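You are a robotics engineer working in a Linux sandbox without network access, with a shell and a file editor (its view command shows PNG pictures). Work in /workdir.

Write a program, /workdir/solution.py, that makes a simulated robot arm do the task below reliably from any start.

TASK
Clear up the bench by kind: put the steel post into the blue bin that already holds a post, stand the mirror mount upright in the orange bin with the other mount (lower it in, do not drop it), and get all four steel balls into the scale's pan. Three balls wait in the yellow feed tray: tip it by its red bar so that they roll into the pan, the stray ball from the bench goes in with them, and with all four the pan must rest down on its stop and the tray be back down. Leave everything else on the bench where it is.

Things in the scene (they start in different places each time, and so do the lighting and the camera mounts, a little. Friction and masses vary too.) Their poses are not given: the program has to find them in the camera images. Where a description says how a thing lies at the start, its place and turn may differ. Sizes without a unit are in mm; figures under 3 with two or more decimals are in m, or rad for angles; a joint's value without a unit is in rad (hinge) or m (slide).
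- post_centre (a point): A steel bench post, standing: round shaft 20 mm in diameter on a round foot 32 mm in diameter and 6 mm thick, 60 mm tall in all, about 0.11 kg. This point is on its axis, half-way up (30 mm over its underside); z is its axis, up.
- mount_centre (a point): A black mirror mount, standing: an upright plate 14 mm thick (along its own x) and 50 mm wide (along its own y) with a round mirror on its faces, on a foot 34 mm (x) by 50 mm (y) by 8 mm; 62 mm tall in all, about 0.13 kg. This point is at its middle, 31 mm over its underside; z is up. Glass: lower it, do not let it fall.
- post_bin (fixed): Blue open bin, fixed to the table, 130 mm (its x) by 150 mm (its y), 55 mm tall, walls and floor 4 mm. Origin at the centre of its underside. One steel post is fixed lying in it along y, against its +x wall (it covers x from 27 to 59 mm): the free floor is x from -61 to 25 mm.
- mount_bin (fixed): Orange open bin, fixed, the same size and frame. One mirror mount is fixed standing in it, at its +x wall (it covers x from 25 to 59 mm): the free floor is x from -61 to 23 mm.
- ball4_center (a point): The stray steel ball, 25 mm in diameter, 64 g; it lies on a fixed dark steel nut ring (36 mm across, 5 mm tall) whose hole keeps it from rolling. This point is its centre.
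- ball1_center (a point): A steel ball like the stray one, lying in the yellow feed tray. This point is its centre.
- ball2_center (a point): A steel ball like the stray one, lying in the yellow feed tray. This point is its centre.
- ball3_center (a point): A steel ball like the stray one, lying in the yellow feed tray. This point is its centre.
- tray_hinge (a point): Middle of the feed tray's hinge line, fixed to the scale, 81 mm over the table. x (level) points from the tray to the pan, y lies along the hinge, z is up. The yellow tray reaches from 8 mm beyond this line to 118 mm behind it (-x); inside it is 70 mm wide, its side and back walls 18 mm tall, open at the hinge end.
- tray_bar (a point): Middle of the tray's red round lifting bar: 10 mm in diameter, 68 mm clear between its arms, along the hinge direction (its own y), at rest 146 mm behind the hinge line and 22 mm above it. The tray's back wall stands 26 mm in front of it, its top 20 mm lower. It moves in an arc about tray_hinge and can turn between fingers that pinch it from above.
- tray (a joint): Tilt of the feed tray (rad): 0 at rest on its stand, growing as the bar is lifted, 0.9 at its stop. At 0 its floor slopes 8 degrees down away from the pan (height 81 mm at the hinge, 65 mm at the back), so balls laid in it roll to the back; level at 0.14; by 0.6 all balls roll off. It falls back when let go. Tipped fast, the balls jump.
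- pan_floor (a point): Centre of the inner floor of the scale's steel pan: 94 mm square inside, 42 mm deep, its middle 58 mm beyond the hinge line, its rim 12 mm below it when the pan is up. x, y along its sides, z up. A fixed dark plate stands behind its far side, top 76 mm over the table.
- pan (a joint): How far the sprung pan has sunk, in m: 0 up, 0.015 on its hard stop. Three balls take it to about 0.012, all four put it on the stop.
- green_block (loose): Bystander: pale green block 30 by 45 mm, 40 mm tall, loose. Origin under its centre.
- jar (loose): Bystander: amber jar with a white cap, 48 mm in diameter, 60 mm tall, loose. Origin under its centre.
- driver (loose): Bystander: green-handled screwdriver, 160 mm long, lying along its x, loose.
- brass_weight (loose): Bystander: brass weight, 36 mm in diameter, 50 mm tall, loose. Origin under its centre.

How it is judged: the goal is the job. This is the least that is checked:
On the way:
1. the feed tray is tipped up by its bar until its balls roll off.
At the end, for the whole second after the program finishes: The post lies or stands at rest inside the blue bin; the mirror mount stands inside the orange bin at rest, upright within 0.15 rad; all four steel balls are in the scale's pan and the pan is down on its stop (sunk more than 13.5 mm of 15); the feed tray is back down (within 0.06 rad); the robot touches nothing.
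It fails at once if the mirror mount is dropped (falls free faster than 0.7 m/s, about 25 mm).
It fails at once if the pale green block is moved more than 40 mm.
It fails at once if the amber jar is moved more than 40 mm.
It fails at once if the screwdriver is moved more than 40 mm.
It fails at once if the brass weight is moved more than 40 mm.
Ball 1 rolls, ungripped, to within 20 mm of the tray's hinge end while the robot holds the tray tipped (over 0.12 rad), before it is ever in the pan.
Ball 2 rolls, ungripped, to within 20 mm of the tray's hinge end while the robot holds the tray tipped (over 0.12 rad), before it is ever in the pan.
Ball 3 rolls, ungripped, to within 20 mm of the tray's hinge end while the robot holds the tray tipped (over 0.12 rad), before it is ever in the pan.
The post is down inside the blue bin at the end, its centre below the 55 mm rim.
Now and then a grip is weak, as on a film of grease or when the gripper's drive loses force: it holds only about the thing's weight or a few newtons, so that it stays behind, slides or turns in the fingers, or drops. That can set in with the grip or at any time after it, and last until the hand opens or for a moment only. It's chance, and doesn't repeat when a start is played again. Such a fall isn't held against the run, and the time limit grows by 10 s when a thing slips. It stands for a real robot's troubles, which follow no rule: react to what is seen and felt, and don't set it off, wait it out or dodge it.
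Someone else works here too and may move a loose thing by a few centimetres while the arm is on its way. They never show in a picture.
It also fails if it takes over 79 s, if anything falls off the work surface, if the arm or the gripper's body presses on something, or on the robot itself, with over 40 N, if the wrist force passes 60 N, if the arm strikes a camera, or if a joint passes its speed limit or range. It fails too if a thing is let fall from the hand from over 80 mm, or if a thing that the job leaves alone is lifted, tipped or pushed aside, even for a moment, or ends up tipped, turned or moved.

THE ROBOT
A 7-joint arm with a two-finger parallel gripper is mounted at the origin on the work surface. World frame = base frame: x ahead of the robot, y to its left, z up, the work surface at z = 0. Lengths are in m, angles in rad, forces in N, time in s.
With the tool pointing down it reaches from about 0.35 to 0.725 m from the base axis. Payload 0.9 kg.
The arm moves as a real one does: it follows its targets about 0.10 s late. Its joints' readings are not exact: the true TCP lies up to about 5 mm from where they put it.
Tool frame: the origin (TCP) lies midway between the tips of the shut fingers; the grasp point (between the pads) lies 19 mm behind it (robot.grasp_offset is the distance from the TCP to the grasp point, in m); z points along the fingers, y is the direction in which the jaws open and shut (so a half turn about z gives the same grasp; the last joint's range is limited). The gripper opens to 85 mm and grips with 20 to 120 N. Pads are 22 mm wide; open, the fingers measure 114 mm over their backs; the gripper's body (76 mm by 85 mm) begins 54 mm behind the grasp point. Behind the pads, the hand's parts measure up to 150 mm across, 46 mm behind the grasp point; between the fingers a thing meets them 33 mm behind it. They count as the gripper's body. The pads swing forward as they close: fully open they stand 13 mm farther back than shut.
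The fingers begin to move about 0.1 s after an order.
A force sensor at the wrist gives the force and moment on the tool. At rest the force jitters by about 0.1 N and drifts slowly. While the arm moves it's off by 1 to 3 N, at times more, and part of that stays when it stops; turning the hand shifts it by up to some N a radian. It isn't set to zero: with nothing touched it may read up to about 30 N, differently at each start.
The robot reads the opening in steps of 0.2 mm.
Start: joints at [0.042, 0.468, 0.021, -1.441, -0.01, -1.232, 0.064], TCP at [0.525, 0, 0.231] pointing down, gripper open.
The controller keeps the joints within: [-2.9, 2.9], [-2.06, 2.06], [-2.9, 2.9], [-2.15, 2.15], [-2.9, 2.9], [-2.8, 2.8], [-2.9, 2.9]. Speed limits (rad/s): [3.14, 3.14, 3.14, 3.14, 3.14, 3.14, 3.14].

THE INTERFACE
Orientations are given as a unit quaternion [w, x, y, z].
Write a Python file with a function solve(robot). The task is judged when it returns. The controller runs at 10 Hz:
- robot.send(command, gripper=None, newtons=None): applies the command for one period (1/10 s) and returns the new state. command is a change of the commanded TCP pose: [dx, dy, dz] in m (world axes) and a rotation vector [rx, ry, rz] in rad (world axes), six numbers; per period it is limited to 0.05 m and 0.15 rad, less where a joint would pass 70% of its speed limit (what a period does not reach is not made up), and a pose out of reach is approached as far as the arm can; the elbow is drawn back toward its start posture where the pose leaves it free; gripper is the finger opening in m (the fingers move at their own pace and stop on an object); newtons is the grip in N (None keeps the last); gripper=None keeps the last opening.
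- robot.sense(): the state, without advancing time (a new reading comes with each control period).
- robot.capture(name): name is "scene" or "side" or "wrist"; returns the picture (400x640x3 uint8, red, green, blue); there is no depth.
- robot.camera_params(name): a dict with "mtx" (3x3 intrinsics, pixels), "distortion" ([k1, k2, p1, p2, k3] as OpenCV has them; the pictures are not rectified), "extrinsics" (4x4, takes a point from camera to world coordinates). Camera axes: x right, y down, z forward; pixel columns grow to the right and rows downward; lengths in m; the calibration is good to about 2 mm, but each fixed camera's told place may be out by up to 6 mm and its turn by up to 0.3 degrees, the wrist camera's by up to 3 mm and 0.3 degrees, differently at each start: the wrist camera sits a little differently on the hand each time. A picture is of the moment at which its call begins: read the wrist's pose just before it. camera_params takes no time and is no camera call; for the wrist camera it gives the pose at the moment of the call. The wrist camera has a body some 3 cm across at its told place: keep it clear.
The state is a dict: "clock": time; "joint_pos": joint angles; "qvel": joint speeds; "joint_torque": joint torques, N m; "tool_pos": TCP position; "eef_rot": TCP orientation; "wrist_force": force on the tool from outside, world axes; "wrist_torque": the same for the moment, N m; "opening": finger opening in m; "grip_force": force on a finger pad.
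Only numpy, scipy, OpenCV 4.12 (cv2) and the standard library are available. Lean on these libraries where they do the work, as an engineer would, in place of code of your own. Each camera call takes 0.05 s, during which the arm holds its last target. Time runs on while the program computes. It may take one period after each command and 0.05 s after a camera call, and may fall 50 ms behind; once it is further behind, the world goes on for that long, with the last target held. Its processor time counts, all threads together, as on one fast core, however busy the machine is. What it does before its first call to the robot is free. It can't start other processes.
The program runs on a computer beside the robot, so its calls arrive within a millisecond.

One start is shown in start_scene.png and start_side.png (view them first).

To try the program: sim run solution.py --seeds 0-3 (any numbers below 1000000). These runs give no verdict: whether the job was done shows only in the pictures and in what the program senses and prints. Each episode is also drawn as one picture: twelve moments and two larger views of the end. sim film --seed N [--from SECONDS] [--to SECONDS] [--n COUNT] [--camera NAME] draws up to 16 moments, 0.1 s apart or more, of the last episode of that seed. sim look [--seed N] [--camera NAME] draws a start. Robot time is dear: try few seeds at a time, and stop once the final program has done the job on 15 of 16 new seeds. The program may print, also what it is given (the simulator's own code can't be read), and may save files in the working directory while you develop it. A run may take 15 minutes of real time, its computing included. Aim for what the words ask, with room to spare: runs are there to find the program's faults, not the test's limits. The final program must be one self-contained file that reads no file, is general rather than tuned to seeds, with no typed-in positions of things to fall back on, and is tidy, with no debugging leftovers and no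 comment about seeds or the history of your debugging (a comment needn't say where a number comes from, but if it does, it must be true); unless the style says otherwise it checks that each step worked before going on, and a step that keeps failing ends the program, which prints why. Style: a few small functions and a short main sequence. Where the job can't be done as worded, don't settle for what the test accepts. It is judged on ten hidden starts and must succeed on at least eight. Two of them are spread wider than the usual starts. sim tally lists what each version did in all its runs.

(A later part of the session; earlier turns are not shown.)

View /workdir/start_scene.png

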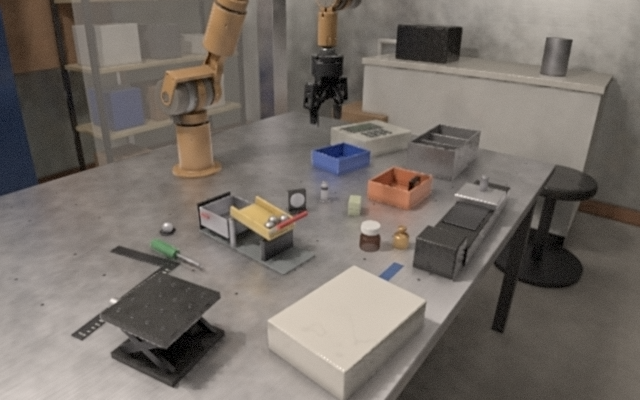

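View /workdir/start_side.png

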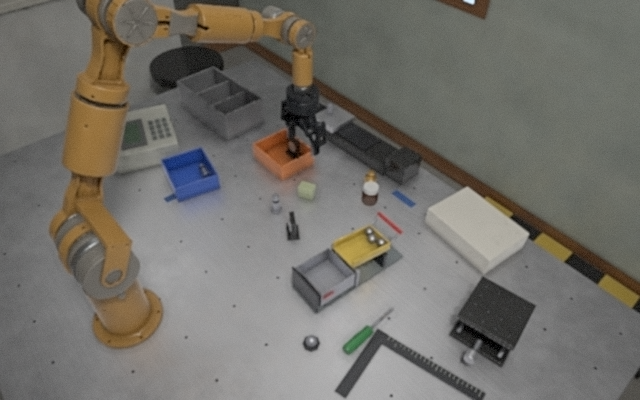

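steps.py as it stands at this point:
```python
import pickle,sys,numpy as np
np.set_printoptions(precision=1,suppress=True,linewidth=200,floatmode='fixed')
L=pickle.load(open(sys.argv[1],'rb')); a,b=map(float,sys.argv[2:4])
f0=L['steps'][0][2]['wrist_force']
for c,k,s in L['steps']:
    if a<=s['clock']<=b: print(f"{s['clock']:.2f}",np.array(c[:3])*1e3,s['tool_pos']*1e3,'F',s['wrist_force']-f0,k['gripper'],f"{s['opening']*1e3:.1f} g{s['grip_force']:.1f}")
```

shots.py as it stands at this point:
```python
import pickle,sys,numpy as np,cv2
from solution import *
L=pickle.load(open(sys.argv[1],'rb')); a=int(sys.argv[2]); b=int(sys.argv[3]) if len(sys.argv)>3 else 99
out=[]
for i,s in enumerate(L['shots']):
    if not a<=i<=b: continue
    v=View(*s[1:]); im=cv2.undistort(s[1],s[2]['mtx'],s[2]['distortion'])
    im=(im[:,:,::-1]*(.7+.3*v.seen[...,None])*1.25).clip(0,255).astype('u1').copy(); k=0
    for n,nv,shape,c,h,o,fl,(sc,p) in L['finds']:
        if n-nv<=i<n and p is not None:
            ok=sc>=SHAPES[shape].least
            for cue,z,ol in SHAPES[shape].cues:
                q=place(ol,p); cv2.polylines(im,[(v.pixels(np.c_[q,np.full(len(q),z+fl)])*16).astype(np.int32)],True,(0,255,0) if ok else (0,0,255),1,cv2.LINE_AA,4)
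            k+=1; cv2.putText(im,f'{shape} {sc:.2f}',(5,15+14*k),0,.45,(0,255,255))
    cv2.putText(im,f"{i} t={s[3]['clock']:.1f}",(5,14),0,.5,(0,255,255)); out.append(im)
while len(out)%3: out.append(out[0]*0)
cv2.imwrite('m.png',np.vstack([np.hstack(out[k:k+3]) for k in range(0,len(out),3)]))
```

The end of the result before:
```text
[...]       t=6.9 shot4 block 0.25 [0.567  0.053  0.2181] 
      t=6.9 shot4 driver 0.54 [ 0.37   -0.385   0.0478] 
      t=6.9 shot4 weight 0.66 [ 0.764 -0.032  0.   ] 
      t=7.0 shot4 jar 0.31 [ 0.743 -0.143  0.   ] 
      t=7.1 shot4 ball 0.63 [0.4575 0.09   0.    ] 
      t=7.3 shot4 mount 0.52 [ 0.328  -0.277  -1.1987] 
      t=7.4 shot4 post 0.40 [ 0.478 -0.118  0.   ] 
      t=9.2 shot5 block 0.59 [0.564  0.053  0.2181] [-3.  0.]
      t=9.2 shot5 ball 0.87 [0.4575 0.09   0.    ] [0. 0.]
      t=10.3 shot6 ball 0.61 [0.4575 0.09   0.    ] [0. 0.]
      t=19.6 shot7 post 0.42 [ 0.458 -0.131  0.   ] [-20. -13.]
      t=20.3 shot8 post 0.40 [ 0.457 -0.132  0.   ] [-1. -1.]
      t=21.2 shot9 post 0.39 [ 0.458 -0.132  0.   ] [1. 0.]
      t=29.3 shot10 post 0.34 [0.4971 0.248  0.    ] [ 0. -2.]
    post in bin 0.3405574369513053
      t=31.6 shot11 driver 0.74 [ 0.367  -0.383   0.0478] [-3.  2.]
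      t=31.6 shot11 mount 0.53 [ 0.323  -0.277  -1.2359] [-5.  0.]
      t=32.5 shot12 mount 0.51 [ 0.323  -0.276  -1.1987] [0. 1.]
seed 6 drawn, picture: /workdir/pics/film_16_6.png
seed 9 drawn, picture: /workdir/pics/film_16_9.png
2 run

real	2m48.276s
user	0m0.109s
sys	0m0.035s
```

```bash
cd /workdir; ls data/run_b*; python3 steps.py data/run_b_355436981.pkl 32 34;python3 steps.py data/run_b_355601038.pkl 36 54;  python3 shots.py data/run_b_355436981.pkl 10; cp m.png m2.png; python3 shots.py data/run_b_355601038.pkl 9
```

View /workdir/m.png

View /workdir/m2.png

View /workdir/pics/film_16_9.png

```text
data/run_b_355436981.pkl
data/run_b_355601038.pkl
32.05 [ -1.4   0.0 -16.1] [ 326.3 -277.9  110.8] F [0.5 0.2 0.6] 0.076 76.0 g0.0
32.15 [-0.8  0.0 -9.7] [ 324.4 -277.5   95.7] F [-0.5  0.5 -1.3] 0.076 76.0 g0.0
32.25 [-0.3  0.0 -3.2] [ 323.3 -277.2   86.3] F [-0.4 -0.2 -0.9] 0.076 76.0 g0.0
32.35 [0.0 0.0 0.0] [ 323.2 -277.2   83.1] F [-0.5 -0.2 -0.8] 0.076 76.0 g0.0
32.45 [0.0 0.0 0.0] [ 323.7 -276.8   82.4] F [-0.5 -0.3  0.1] 0.076 76.0 g0.0
32.60 [0.0 0.5 0.0] [ 323.3 -276.7   81.6] F [-0.7  0.1 -0.3] 0.076 76.0 g0.0
32.70 [0.0 0.5 0.0] [ 323.1 -276.2   81.4] F [-0.5 -0.1 -0.4] 0.076 76.0 g0.0
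32.80 [ 0.0  0.0 -1.7] [ 323.3 -275.8   81.5] F [ 0.1 -0.6 -0.3] 0.076 76.0 g0.0
32.90 [ 0.0  0.0 -5.0] [ 323.8 -276.2   80.4] F [ 0.2 -0.7  0.1] 0.076 76.0 g0.0
33.00 [ 0.0  0.0 -8.3] [ 324.3 -276.8   76.5] F [ 0.0 -0.3  1.0] 0.076 76.0 g0.0
33.10 [  0.0   0.0 -10.0] [ 323.7 -277.1   67.6] F [-0.2 -1.0 -0.8] 0.076 76.0 g0.0
36.02 [ 7.7 28.7  0.0] [518.7  70.2 156.8] F [ 0.7  0.5 -1.2] 0.0 49.8 g23.3
36.12 [ 7.7 28.7  0.0] [526.4  98.9 156.9] F [-1.4  0.5  0.0] 0.0 49.8 g23.3
36.22 [ 7.7 28.7  0.0] [534.2 127.6 157.0] F [-0.3 -0.2  0.8] 0.0 49.8 g23.3
36.32 [ 7.7 28.7  0.0] [541.9 156.3 157.1] F [-1.5 -0.4 -1.8] 0.0 49.8 g23.3
36.42 [ 7.7 28.7  0.0] [549.7 185.0 157.2] F [-0.3  0.4 -2.5] 0.0 49.8 g23.3
36.52 [ 6.4 23.9  0.0] [557.2 213.1 157.2] F [ 0.9 -0.0 -0.8] 0.0 49.8 g23.3
36.62 [ 3.9 14.4  0.0] [563.0 236.2 156.9] F [-0.1  1.4 -1.0] 0.0 49.8 g23.3
36.72 [1.3 4.8 0.0] [566.3 249.8 156.5] F [-0.3  1.6 -0.7] 0.0 49.8 g23.3
36.82 [ 0.0  0.0 -2.2] [567.6 254.8 155.6] F [-0.1  0.4 -1.3] 0.0 49.8 g23.3
36.92 [ 0.0  0.0 -6.6] [567.9 254.8 153.0] F [-1.2  0.4 -1.0] 0.0 49.8 g23.3
37.02 [  0.0   0.0 -11.0] [570.2 254.3 146.7] F [0.7 0.1 0.2] 0.0 49.8 g23.3
37.12 [  0.0   0.0 -13.1] [569.6 254.0 134.5] F [-0.9 -1.2 -0.4] 0.0 49.8 g23.3
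37.22 [  0.0   0.0 -13.1] [568.8 254.0 120.2] F [ 0.3  0.2 -1.2] 0.0 49.8 g23.3
37.32 [  0.0   0.0 -13.1] [568.5 254.0 106.6] F [ 0.1 -0.5 -1.2] 0.0 49.8 g23.3
37.42 [  0.0   0.0 -13.1] [568.4 254.1  93.4] F [ 0.4 -0.7 -1.4] 0.0 49.8 g23.3
37.52 [  0.0   0.0 -11.0] [568.3 254.1  80.6] F [-0.5  0.1 -1.3] 0.0 49.8 g23.3
37.62 [ 0.0  0.0 -6.6] [568.0 254.0  70.2] F [ 0.1  0.9 -1.4] 0.0 49.8 g23.3
37.72 [ 0.0  0.0 -2.2] [568.0 254.0  64.2] F [-0.3 -0.3 -1.6] 0.0 49.8 g23.3
37.82 [0.0 0.0 0.0] [568.2 254.0  62.5] F [ 0.1 -0.0 -1.6] 0.0 49.8 g23.3
37.92 [0.0 0.0 0.0] [568.0 253.9  62.4] F [-0.1  0.0 -1.4] 0.0 49.8 g23.3
38.02 [ 0.0  0.0 -4.0] [568.2 254.0  61.9] F [-0.2  0.1 -0.7] 0.0 49.8 g23.3
38.12 [ 0.0  0.0 -4.0] [568.9 254.4  58.7] F [-0.3  0.7 -0.9] 0.0 49.8 g23.3
38.22 [ 0.0  0.0 -4.0] [568.9 254.3  54.4] F [-0.1  0.7 -1.4] 0.0 49.8 g23.3
38.32 [ 0.0  0.0 -4.0] [568.6 254.2  50.1] F [ 0.3  0.1 -0.9] 0.0 49.8 g23.3
38.42 [ 0.0  0.0 -4.0] [568.5 254.1  46.0] F [ 0.2 -0.2 -0.6] 0.0 49.8 g23.3
38.52 [ 0.0  0.0 -3.0] [568.4 254.1  42.2] F [-0.6  0.5 -1.2] 0.0 49.8 g23.3
38.62 [ 0.0  0.0 -2.3] [568.3 254.1  39.2] F [-0.4 -0.0 -0.9] 0.0 49.8 g23.3
38.72 [ 0.0  0.0 -1.7] [568.4 254.1  37.1] F [ 0.4  0.2 -0.8] 0.0 49.8 g23.3
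38.82 [ 0.0  0.0 -1.3] [568.4 254.1  35.5] F [-0.1  0.0 -1.0] 0.0 49.8 g23.3
38.92 [ 0.0  0.0 -1.2] [568.4 254.1  34.3] F [ 0.3  0.3 -1.2] 0.0 49.8 g23.3
39.02 [ 0.0  0.0 -1.2] [568.4 254.1  33.1] F [-0.2  0.5 -1.0] 0.0 49.8 g23.3
39.12 [ 0.0  0.0 -1.2] [568.4 254.1  31.9] F [-0.8  0.4 -1.1] 0.0 49.8 g23.3
39.22 [ 0.0  0.0 -1.2] [568.4 254.1  30.6] F [-0.2  0.1 -1.0] 0.0 49.8 g23.3
39.32 [ 0.0  0.0 -1.2] [568.4 254.1  29.4] F [-0.3  0.2 -1.3] 0.0 49.8 g23.3
39.42 [ 0.0  0.0 -1.2] [568.4 254.1  28.2] F [-0.8  0.2 -1.0] 0.0 49.8 g23.3
39.52 [ 0.0  0.0 -1.2] [568.4 254.1  27.0] F [-0.4  0.2 -0.9] 0.0 49.8 g23.3
39.62 [ 0.0  0.0 -1.2] [568.4 254.1  25.8] F [-0.7 -0.3 -1.1] 0.0 49.8 g23.3
39.72 [ 0.0  0.0 -1.2] [568.4 254.1  25.3] F [-2.1  0.3  8.1] 0.0 49.8 g24.2
39.82 [0.0 0.0 2.3] [568.4 254.1  25.3] F [-1.3  0.4  7.5] 0.0 49.8 g24.2
39.92 [0.0 0.0 0.0] [568.4 254.1  25.3] F [0.8 1.2 5.4] 0.07400000000000001 49.8 g23.9
40.02 [0.0 0.0 0.0] [568.1 254.0  25.2] F [-0.0 -0.0  0.5] 0.07400000000000001 62.8 g0.0
40.12 [0.0 0.0 0.0] [568.0 253.9  25.2] F [-0.3 -0.1  0.1] 0.07400000000000001 73.8 g0.0
40.22 [0.0 0.0 3.8] [567.3 253.6  25.2] F [-0.6  0.0  0.3] 0.07400000000000001 73.9 g0.0
40.32 [ 0.0  0.0 11.5] [566.0 253.1  28.0] F [-1.2 -0.0 -0.5] 0.07400000000000001 73.9 g0.0
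40.42 [ 0.0  0.0 19.1] [566.5 253.0  40.9] F [-0.7 -0.7 -0.5] 0.07400000000000001 73.9 g0.0
40.52 [ 0.0  0.0 22.9] [567.6 253.0  61.5] F [ 1.1 -0.3 -0.6] 0.07400000000000001 73.9 g0.0
40.62 [ 0.0  0.0 22.9] [568.2 252.5  84.8] F [0.5 1.4 0.5] 0.07400000000000001 73.9 g0.0
40.72 [ 0.0  0.0 19.1] [568.4 253.0 107.4] F [-0.6 -0.8  0.4] 0.07400000000000001 73.9 g0.0
40.82 [ 0.0  0.0 11.5] [568.5 253.8 125.8] F [-0.2 -0.1  0.6] 0.07400000000000001 73.9 g0.0
40.92 [0.0 0.0 3.8] [568.4 254.4 136.6] F [0.1 0.2 0.6] 0.07400000000000001 73.9 g0.0
41.02 [0.0 0.0 0.0] [568.1 254.6 140.0] F [0.2 0.2 0.2] 0.07400000000000001 73.9 g0.0
41.12 [0.0 0.0 0.0] [567.9 254.2 140.0] F [-0.2  0.0 -0.4] 0.07400000000000001 73.9 g0.0
41.27 [0.0 0.0 0.0] [568.0 254.0 140.1] F [ 0.0 -0.2 -0.3] 0.028 73.9 g0.0
41.37 [0.0 0.0 0.0] [568.2 254.2 140.3] F [-0.0  0.0 -0.2] 0.028 61.1 g0.0
41.47 [ 1.2 -5.6  0.1] [568.2 254.1 140.2] F [-0.4  0.1 -0.3] 0.028 46.2 g0.0
41.57 [  3.6 -16.8   0.3] [569.8 249.0 141.2] F [-0.7  2.0  0.6] 0.028 30.8 g0.0
41.67 [  6.0 -27.9   0.5] [574.4 229.9 141.7] F [0.5 1.2 0.9] 0.028 28.1 g0.0
41.77 [  7.2 -33.5   0.6] [580.6 200.8 142.3] F [0.2 1.0 2.6] 0.028 28.1 g0.0
41.87 [  7.2 -33.5   0.6] [588.0 166.9 143.1] F [0.7 0.8 0.2] 0.028 28.1 g0.0
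41.97 [  7.2 -33.5   0.6] [595.2 132.8 143.9] F [-1.1  0.1 -0.5] 0.028 28.1 g0.0
42.07 [  7.2 -33.5   0.6] [601.2  98.9 144.9] F [-1.7 -0.9  0.3] 0.028 28.1 g0.0
42.17 [  7.2 -33.5   0.6] [607.8  65.3 146.7] F [ 1.2  0.0 -0.2] 0.028 28.1 g0.0
42.27 [  7.2 -33.5   0.6] [615.7  31.9 147.7] F [-0.4  1.1  0.0] 0.028 28.1 g0.0
42.37 [  7.2 -33.5   0.6] [623.3  -1.6 148.3] F [ 1.2 -0.0  0.9] 0.028 28.1 g0.0
42.47 [  7.2 -33.5   0.6] [630.3 -35.2 148.9] F [-0.0 -1.4  0.5] 0.028 28.1 g0.0
42.57 [  7.2 -33.5   0.6] [637.5 -68.8 149.6] F [ 0.5  1.1 -2.0] 0.028 28.1 g0.0
42.67 [  7.2 -33.5   0.6] [ 644.6 -102.4  150.3] F [ 0.9 -0.2 -1.4] 0.028 28.1 g0.0
42.77 [  6.0 -27.9   0.5] [ 651.4 -135.1  150.9] F [1.2 1.4 2.1] 0.028 28.1 g0.0
42.87 [  3.6 -16.8   0.3] [ 656.7 -162.0  151.1] F [ 0.1 -1.9 -0.6] 0.028 28.1 g0.0
42.97 [ 1.2 -5.6  0.1] [ 659.5 -178.3  151.1] F [-0.2 -1.1 -0.4] 0.028 28.1 g0.0
43.07 [0.0 0.0 0.0] [ 660.2 -184.5  151.0] F [-0.3 -0.7  0.3] 0.028 28.1 g0.0
43.17 [0.0 0.0 0.0] [ 661.3 -182.5  150.0] F [0.1 0.1 0.1] 0.028 28.1 g0.0
43.32 [ 0.0 -0.0 -2.5] [ 662.1 -181.2  149.1] F [ 0.2 -0.5  0.5] 0.028 28.1 g0.0
43.42 [ 0.1 -0.0 -7.5] [ 662.3 -181.6  146.3] F [ 0.2 -0.3  0.3] 0.028 28.1 g0.0
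43.52 [  0.1  -0.0 -10.0] [ 662.3 -181.7  139.0] F [ 0.3 -0.3 -0.5] 0.028 28.1 g0.0
43.62 [ 0.1 -0.0 -7.5] [ 661.8 -181.7  128.6] F [-0.7 -0.1 -0.7] 0.028 28.1 g0.0
43.72 [ 0.0 -0.0 -2.5] [ 661.3 -181.7  120.8] F [-0.2  0.5 -0.3] 0.028 28.1 g0.0
43.82 [ 0.1 -0.0 -1.2] [ 661.5 -181.8  118.1] F [ 0.3 -0.0  0.2] 0.028 28.1 g0.0
43.92 [ 0.3 -0.0 -3.6] [ 662.0 -182.0  116.6] F [0.1 0.1 0.3] 0.028 28.1 g0.0
44.02 [ 0.5 -0.1 -6.0] [ 662.6 -182.1  113.4] F [ 0.1 -0.8  0.8] 0.028 28.1 g0.0
44.12 [ 0.6 -0.1 -7.2] [ 663.0 -182.2  107.1] F [0.2 0.3 0.2] 0.028 28.1 g0.0
44.22 [ 0.5 -0.1 -6.0] [ 663.2 -182.2   99.7] F [ 0.2 -0.1 -0.0] 0.028 28.1 g0.0
44.32 [ 0.3 -0.0 -3.6] [ 663.5 -182.1   93.7] F [-0.3 -0.4 -0.9] 0.028 28.1 g0.0
44.42 [ 0.1 -0.0 -1.2] [ 663.7 -182.2   90.4] F [-0.0 -0.2 -0.3] 0.028 28.1 g0.0
44.52 [0.0 0.0 0.0] [ 663.9 -182.3   89.3] F [-0.1 -0.1 -0.2] 0.028 28.1 g0.0
44.62 [0.0 0.0 0.0] [ 663.9 -182.2   88.6] F [ 0.2 -0.1  0.3] 0.028 28.1 g0.0
44.72 [0.0 0.0 0.0] [ 663.6 -182.2   87.7] F [ 0.2 -0.1  0.1] 0.0 28.1 g0.0
44.82 [0.0 0.0 0.0] [ 663.5 -182.2   87.2] F [-0.4 -0.2  0.2] 0.0 14.7 g1.1
44.92 [0.0 0.0 0.0] [ 665.9 -182.5   88.1] F [ 4.1 -1.3 -2.3] 0.0 9.0 g22.3
45.02 [0.0 0.0 0.0] [ 665.8 -182.5   88.7] F [ 5.0 -1.4 -1.7] 0.0 9.0 g22.3
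45.12 [ 0.1 -0.0  0.0] [ 665.7 -182.4   89.3] F [ 5.3 -1.5 -1.6] 0.0 9.0 g22.3
45.22 [ 0.1 -0.0  0.0] [ 665.7 -182.4   89.4] F [ 5.2 -1.2 -1.6] 0.0 9.0 g22.3
45.32 [-0.1  0.0  1.5] [ 665.6 -182.4   89.7] F [ 5.6 -1.6 -1.7] 0.0 9.0 g22.3
45.42 [-0.4  0.1  2.9] [ 665.4 -182.4   91.3] F [ 5.6 -1.3 -2.2] 0.0 9.0 g22.2
45.52 [-0.6  0.1  3.5] [ 664.9 -182.3   94.1] F [ 5.3 -1.1 -2.2] 0.0 9.0 g22.2
45.62 [-0.7  0.1  3.5] [ 664.2 -182.2   97.5] F [ 5.1 -0.7 -2.2] 0.0 9.0 g22.2
45.72 [-0.8  0.1  3.5] [ 663.4 -182.1  101.2] F [ 4.9 -0.8 -1.5] 0.0 9.0 g22.1
45.82 [-0.9  0.1  3.5] [ 662.5 -182.0  104.8] F [ 4.6 -1.1 -1.8] 0.0 9.0 g22.1
45.92 [-1.0  0.1  3.4] [ 661.6 -181.8  108.3] F [ 5.6 -1.0 -2.1] 0.0 9.0 g22.0
46.02 [-1.0  0.1  3.4] [ 660.5 -181.7  111.8] F [ 5.2 -0.8 -1.2] 0.0 9.0 g22.0
46.12 [-1.1  0.2  3.4] [ 659.4 -181.5  115.3] F [ 4.6 -0.6 -1.7] 0.0 9.0 g21.9
46.22 [-1.2  0.2  3.4] [ 658.2 -181.3  118.8] F [ 5.3 -1.1 -1.9] 0.0 9.0 g21.9
46.32 [-1.3  0.2  3.3] [ 656.9 -181.2  122.1] F [ 5.0 -1.3 -1.7] 0.0 9.0 g21.9
46.42 [-1.4  0.2  3.3] [ 655.6 -181.0  125.5] F [ 4.9 -1.0 -1.6] 0.0 9.0 g21.8
46.52 [-1.5  0.2  3.3] [ 654.1 -180.7  128.9] F [ 5.1 -1.2 -1.1] 0.0 9.0 g21.8
46.62 [-1.5  0.2  3.2] [ 652.6 -180.5  132.2] F [ 4.8 -0.7 -0.6] 0.0 9.0 g21.8
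46.72 [-1.6  0.2  3.2] [ 651.0 -180.3  135.5] F [ 4.7 -0.2 -0.5] 0.0 9.0 g21.8
46.82 [-1.7  0.2  3.1] [ 649.4 -180.1  138.7] F [ 4.8 -0.7  0.2] 0.0 9.0 g21.8
46.92 [-1.7  0.2  3.1] [ 647.6 -179.8  141.9] F [ 5.6 -0.6 -0.4] 0.0 9.0 g21.7
47.02 [-1.8  0.3  3.1] [ 645.7 -179.5  145.1] F [ 5.0 -0.9  1.0] 0.0 9.0 g21.8
47.12 [-1.9  0.3  3.0] [ 643.9 -179.3  148.1] F [ 5.1 -0.5  0.2] 0.0 9.0 g21.8
47.22 [-2.0  0.3  3.0] [ 642.0 -179.0  150.9] F [ 5.0 -0.4  0.4] 0.0 9.0 g21.8
47.32 [-2.0  0.3  2.9] [ 640.0 -178.7  153.9] F [ 4.8 -0.2  0.9] 0.0 9.0 g21.8
47.42 [-2.1  0.3  2.9] [ 638.0 -178.4  156.9] F [ 5.2 -0.0  1.4] 0.0 9.0 g21.7
47.52 [-2.2  0.3  2.9] [ 635.9 -178.1  159.7] F [4.6 0.5 1.3] 0.0 9.0 g21.7
47.62 [-2.2  0.3  2.8] [ 633.6 -177.8  162.6] F [ 5.0 -0.2  1.5] 0.0 9.0 g21.6
47.72 [-2.3  0.3  2.7] [ 631.4 -177.4  165.4] F [5.3 0.1 1.4] 0.0 9.0 g21.6
47.82 [-2.4  0.3  2.7] [ 629.1 -177.1  168.1] F [5.6 0.6 1.9] 0.0 9.0 g21.5
47.92 [-2.4  0.3  2.6] [ 626.7 -176.8  170.7] F [4.9 0.7 2.4] 0.0 9.0 g21.5
48.02 [-2.5  0.3  2.6] [ 624.2 -176.5  173.4] F [4.8 0.5 1.9] 0.0 9.0 g21.5
48.12 [-2.6  0.4  2.5] [ 621.7 -176.1  175.9] F [4.6 2.0 1.9] 0.0 9.0 g21.4
48.22 [ 0.0 -0.0  0.0] [ 619.6 -175.7  178.0] F [3.8 1.5 2.0] 0.0 9.0 g21.4
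48.32 [ 0.0 -0.0  0.0] [ 619.3 -175.7  178.3] F [4.3 1.1 2.5] 0.0 9.0 g21.5
48.42 [ 0.0 -0.0  0.0] [ 619.4 -175.8  178.2] F [3.9 1.7 2.3] 0.0 9.0 g21.5
48.52 [ 0.0 -0.0  0.0] [ 619.5 -175.7  178.2] F [4.1 1.8 2.5] 0.0 8.8 g21.5
48.62 [ 2.2 -0.3 -2.0] [ 619.6 -175.8  178.1] F [3.5 2.0 1.7] 0.0 8.8 g21.4
48.72 [ 5.1 -0.7 -5.1] [ 621.1 -176.0  176.7] F [2.3 1.9 2.4] 0.0 8.8 g21.5
48.82 [ 4.8 -0.7 -5.4] [ 626.0 -176.7  171.6] F [4.1 1.4 2.8] 0.0 8.8 g21.7
48.92 [ 4.6 -0.7 -5.6] [ 631.4 -177.5  165.5] F [4.7 1.2 3.3] 0.0 8.8 g21.7
49.02 [ 4.4 -0.6 -5.8] [ 636.4 -178.2  159.2] F [4.6 1.9 3.2] 0.0 8.8 g21.8
49.12 [ 4.1 -0.6 -6.0] [ 640.7 -178.8  153.1] F [4.1 1.3 2.3] 0.0 8.8 g21.9
49.22 [ 3.8 -0.5 -6.2] [ 644.7 -179.4  146.9] F [3.7 1.5 2.8] 0.0 8.8 g21.9
49.32 [ 3.5 -0.5 -6.4] [ 648.4 -180.0  140.5] F [3.9 1.8 1.9] 0.0 8.8 g22.0
49.42 [ 3.1 -0.4 -6.5] [ 651.7 -180.4  134.0] F [2.8 1.9 1.1] 0.0 8.8 g22.0
49.52 [ 2.8 -0.4 -6.7] [ 654.8 -180.9  127.4] F [2.0 2.4 1.5] 0.0 8.8 g22.1
49.62 [ 2.5 -0.3 -6.8] [ 657.5 -181.2  120.7] F [1.3 1.9 0.7] 0.0 8.8 g22.2
49.72 [ 2.1 -0.3 -7.0] [ 659.9 -181.6  113.8] F [0.7 1.7 0.3] 0.0 8.8 g22.3
49.82 [ 1.8 -0.3 -7.0] [ 661.9 -181.9  106.9] F [0.1 2.8 0.8] 0.0 8.8 g22.4
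49.92 [ 1.5 -0.2 -7.1] [ 663.7 -182.2   99.9] F [-0.4  2.9 -0.5] 0.0 8.8 g22.4
50.02 [ 0.5 -0.1 -3.0] [ 665.1 -182.4   93.7] F [-0.8  2.7 -0.7] 0.0 8.8 g22.2
50.12 [ 0.2 -0.0 -1.5] [ 665.6 -182.5   90.8] F [-3.0  3.6 -0.6] 0.0 8.8 g22.2
50.22 [0.0 0.0 0.0] [ 665.8 -182.5   89.9] F [-4.7  4.0 -0.8] 0.0 8.8 g22.2
50.32 [0.0 0.0 0.0] [ 665.8 -182.5   89.9] F [-5.4  4.1 -1.2] 0.028 8.8 g22.2
50.42 [0.0 0.0 0.0] [ 667.4 -184.4   90.3] F [ 0.1 -0.1  0.5] 0.028 22.2 g0.0
50.52 [0.0 0.0 0.0] [ 667.3 -184.6   90.3] F [ 0.4  0.1 -0.1] 0.028 28.1 g0.0
50.62 [-0.2  0.0  2.1] [ 667.5 -184.0   90.2] F [ 0.4 -0.3 -0.1] 0.028 28.1 g0.0
50.72 [-0.5  0.1  6.2] [ 665.9 -183.1   90.6] F [ 0.3 -0.6  0.0] 0.028 28.1 g0.0
50.82 [-0.8  0.1 10.4] [ 664.3 -182.4   96.5] F [-0.3 -0.1 -1.3] 0.028 28.1 g0.0
50.92 [-1.0  0.1 12.5] [ 664.2 -182.5  108.7] F [ 0.1 -0.5  0.2] 0.028 28.1 g0.0
51.02 [-0.8  0.1 10.4] [ 664.0 -182.5  122.2] F [0.2 0.0 0.1] 0.028 28.1 g0.0
51.12 [-0.5  0.1  6.2] [ 663.6 -182.4  132.8] F [0.1 0.8 0.2] 0.028 28.1 g0.0
51.22 [-0.2  0.0  2.1] [ 663.2 -182.2  138.4] F [ 0.2  0.1 -0.6] 0.028 28.1 g0.0
51.32 [0.0 0.0 0.4] [ 662.7 -182.0  140.0] F [-0.3 -0.2 -0.2] 0.085 28.1 g0.0
51.42 [0.0 0.0 0.4] [ 662.5 -181.8  140.0] F [-0.2  0.1 -0.2] 0.085 41.2 g0.0
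51.52 [-5.1  2.7  0.8] [ 662.1 -181.7  141.0] F [ 0.3 -0.1 -0.3] 0.085 56.1 g0.0
51.62 [-15.2   8.0   2.5] [ 655.8 -179.3  142.2] F [ 0.9 -0.4 -1.0] 0.085 70.5 g0.0
51.72 [-25.3  13.4   4.2] [ 639.3 -171.1  144.4] F [ 2.5 -1.7 -1.1] 0.085 83.5 g0.0
51.82 [-30.3  16.1   5.0] [ 613.9 -157.7  148.8] F [1.9 0.1 1.1] 0.085 84.9 g0.0
51.92 [-30.3  16.1   5.0] [ 584.2 -141.5  154.5] F [1.0 1.6 0.5] 0.085 84.9 g0.0
52.02 [-30.3  16.1   5.0] [ 553.9 -125.2  159.9] F [-0.6  1.4  1.1] 0.085 84.9 g0.0
52.12 [-25.3  13.4   4.2] [ 524.6 -109.5  165.0] F [0.9 1.8 0.3] 0.085 84.9 g0.0
52.22 [-15.2   8.0   2.5] [500.9 -96.8 169.2] F [-1.5  1.5 -0.1] 0.085 84.9 g0.0
52.32 [-5.1  2.7  0.8] [486.9 -89.2 171.7] F [-1.4  0.5 -0.0] 0.085 84.9 g0.0
52.42 [0.0 0.0 0.0] [482.2 -86.6 172.1] F [-0.7  0.2 -0.0] 0.085 84.9 g0.0
52.52 [0.0 0.0 0.0] [481.6 -86.5 171.7] F [ 0.1 -0.4 -0.2] 0.085 84.9 g0.0
```

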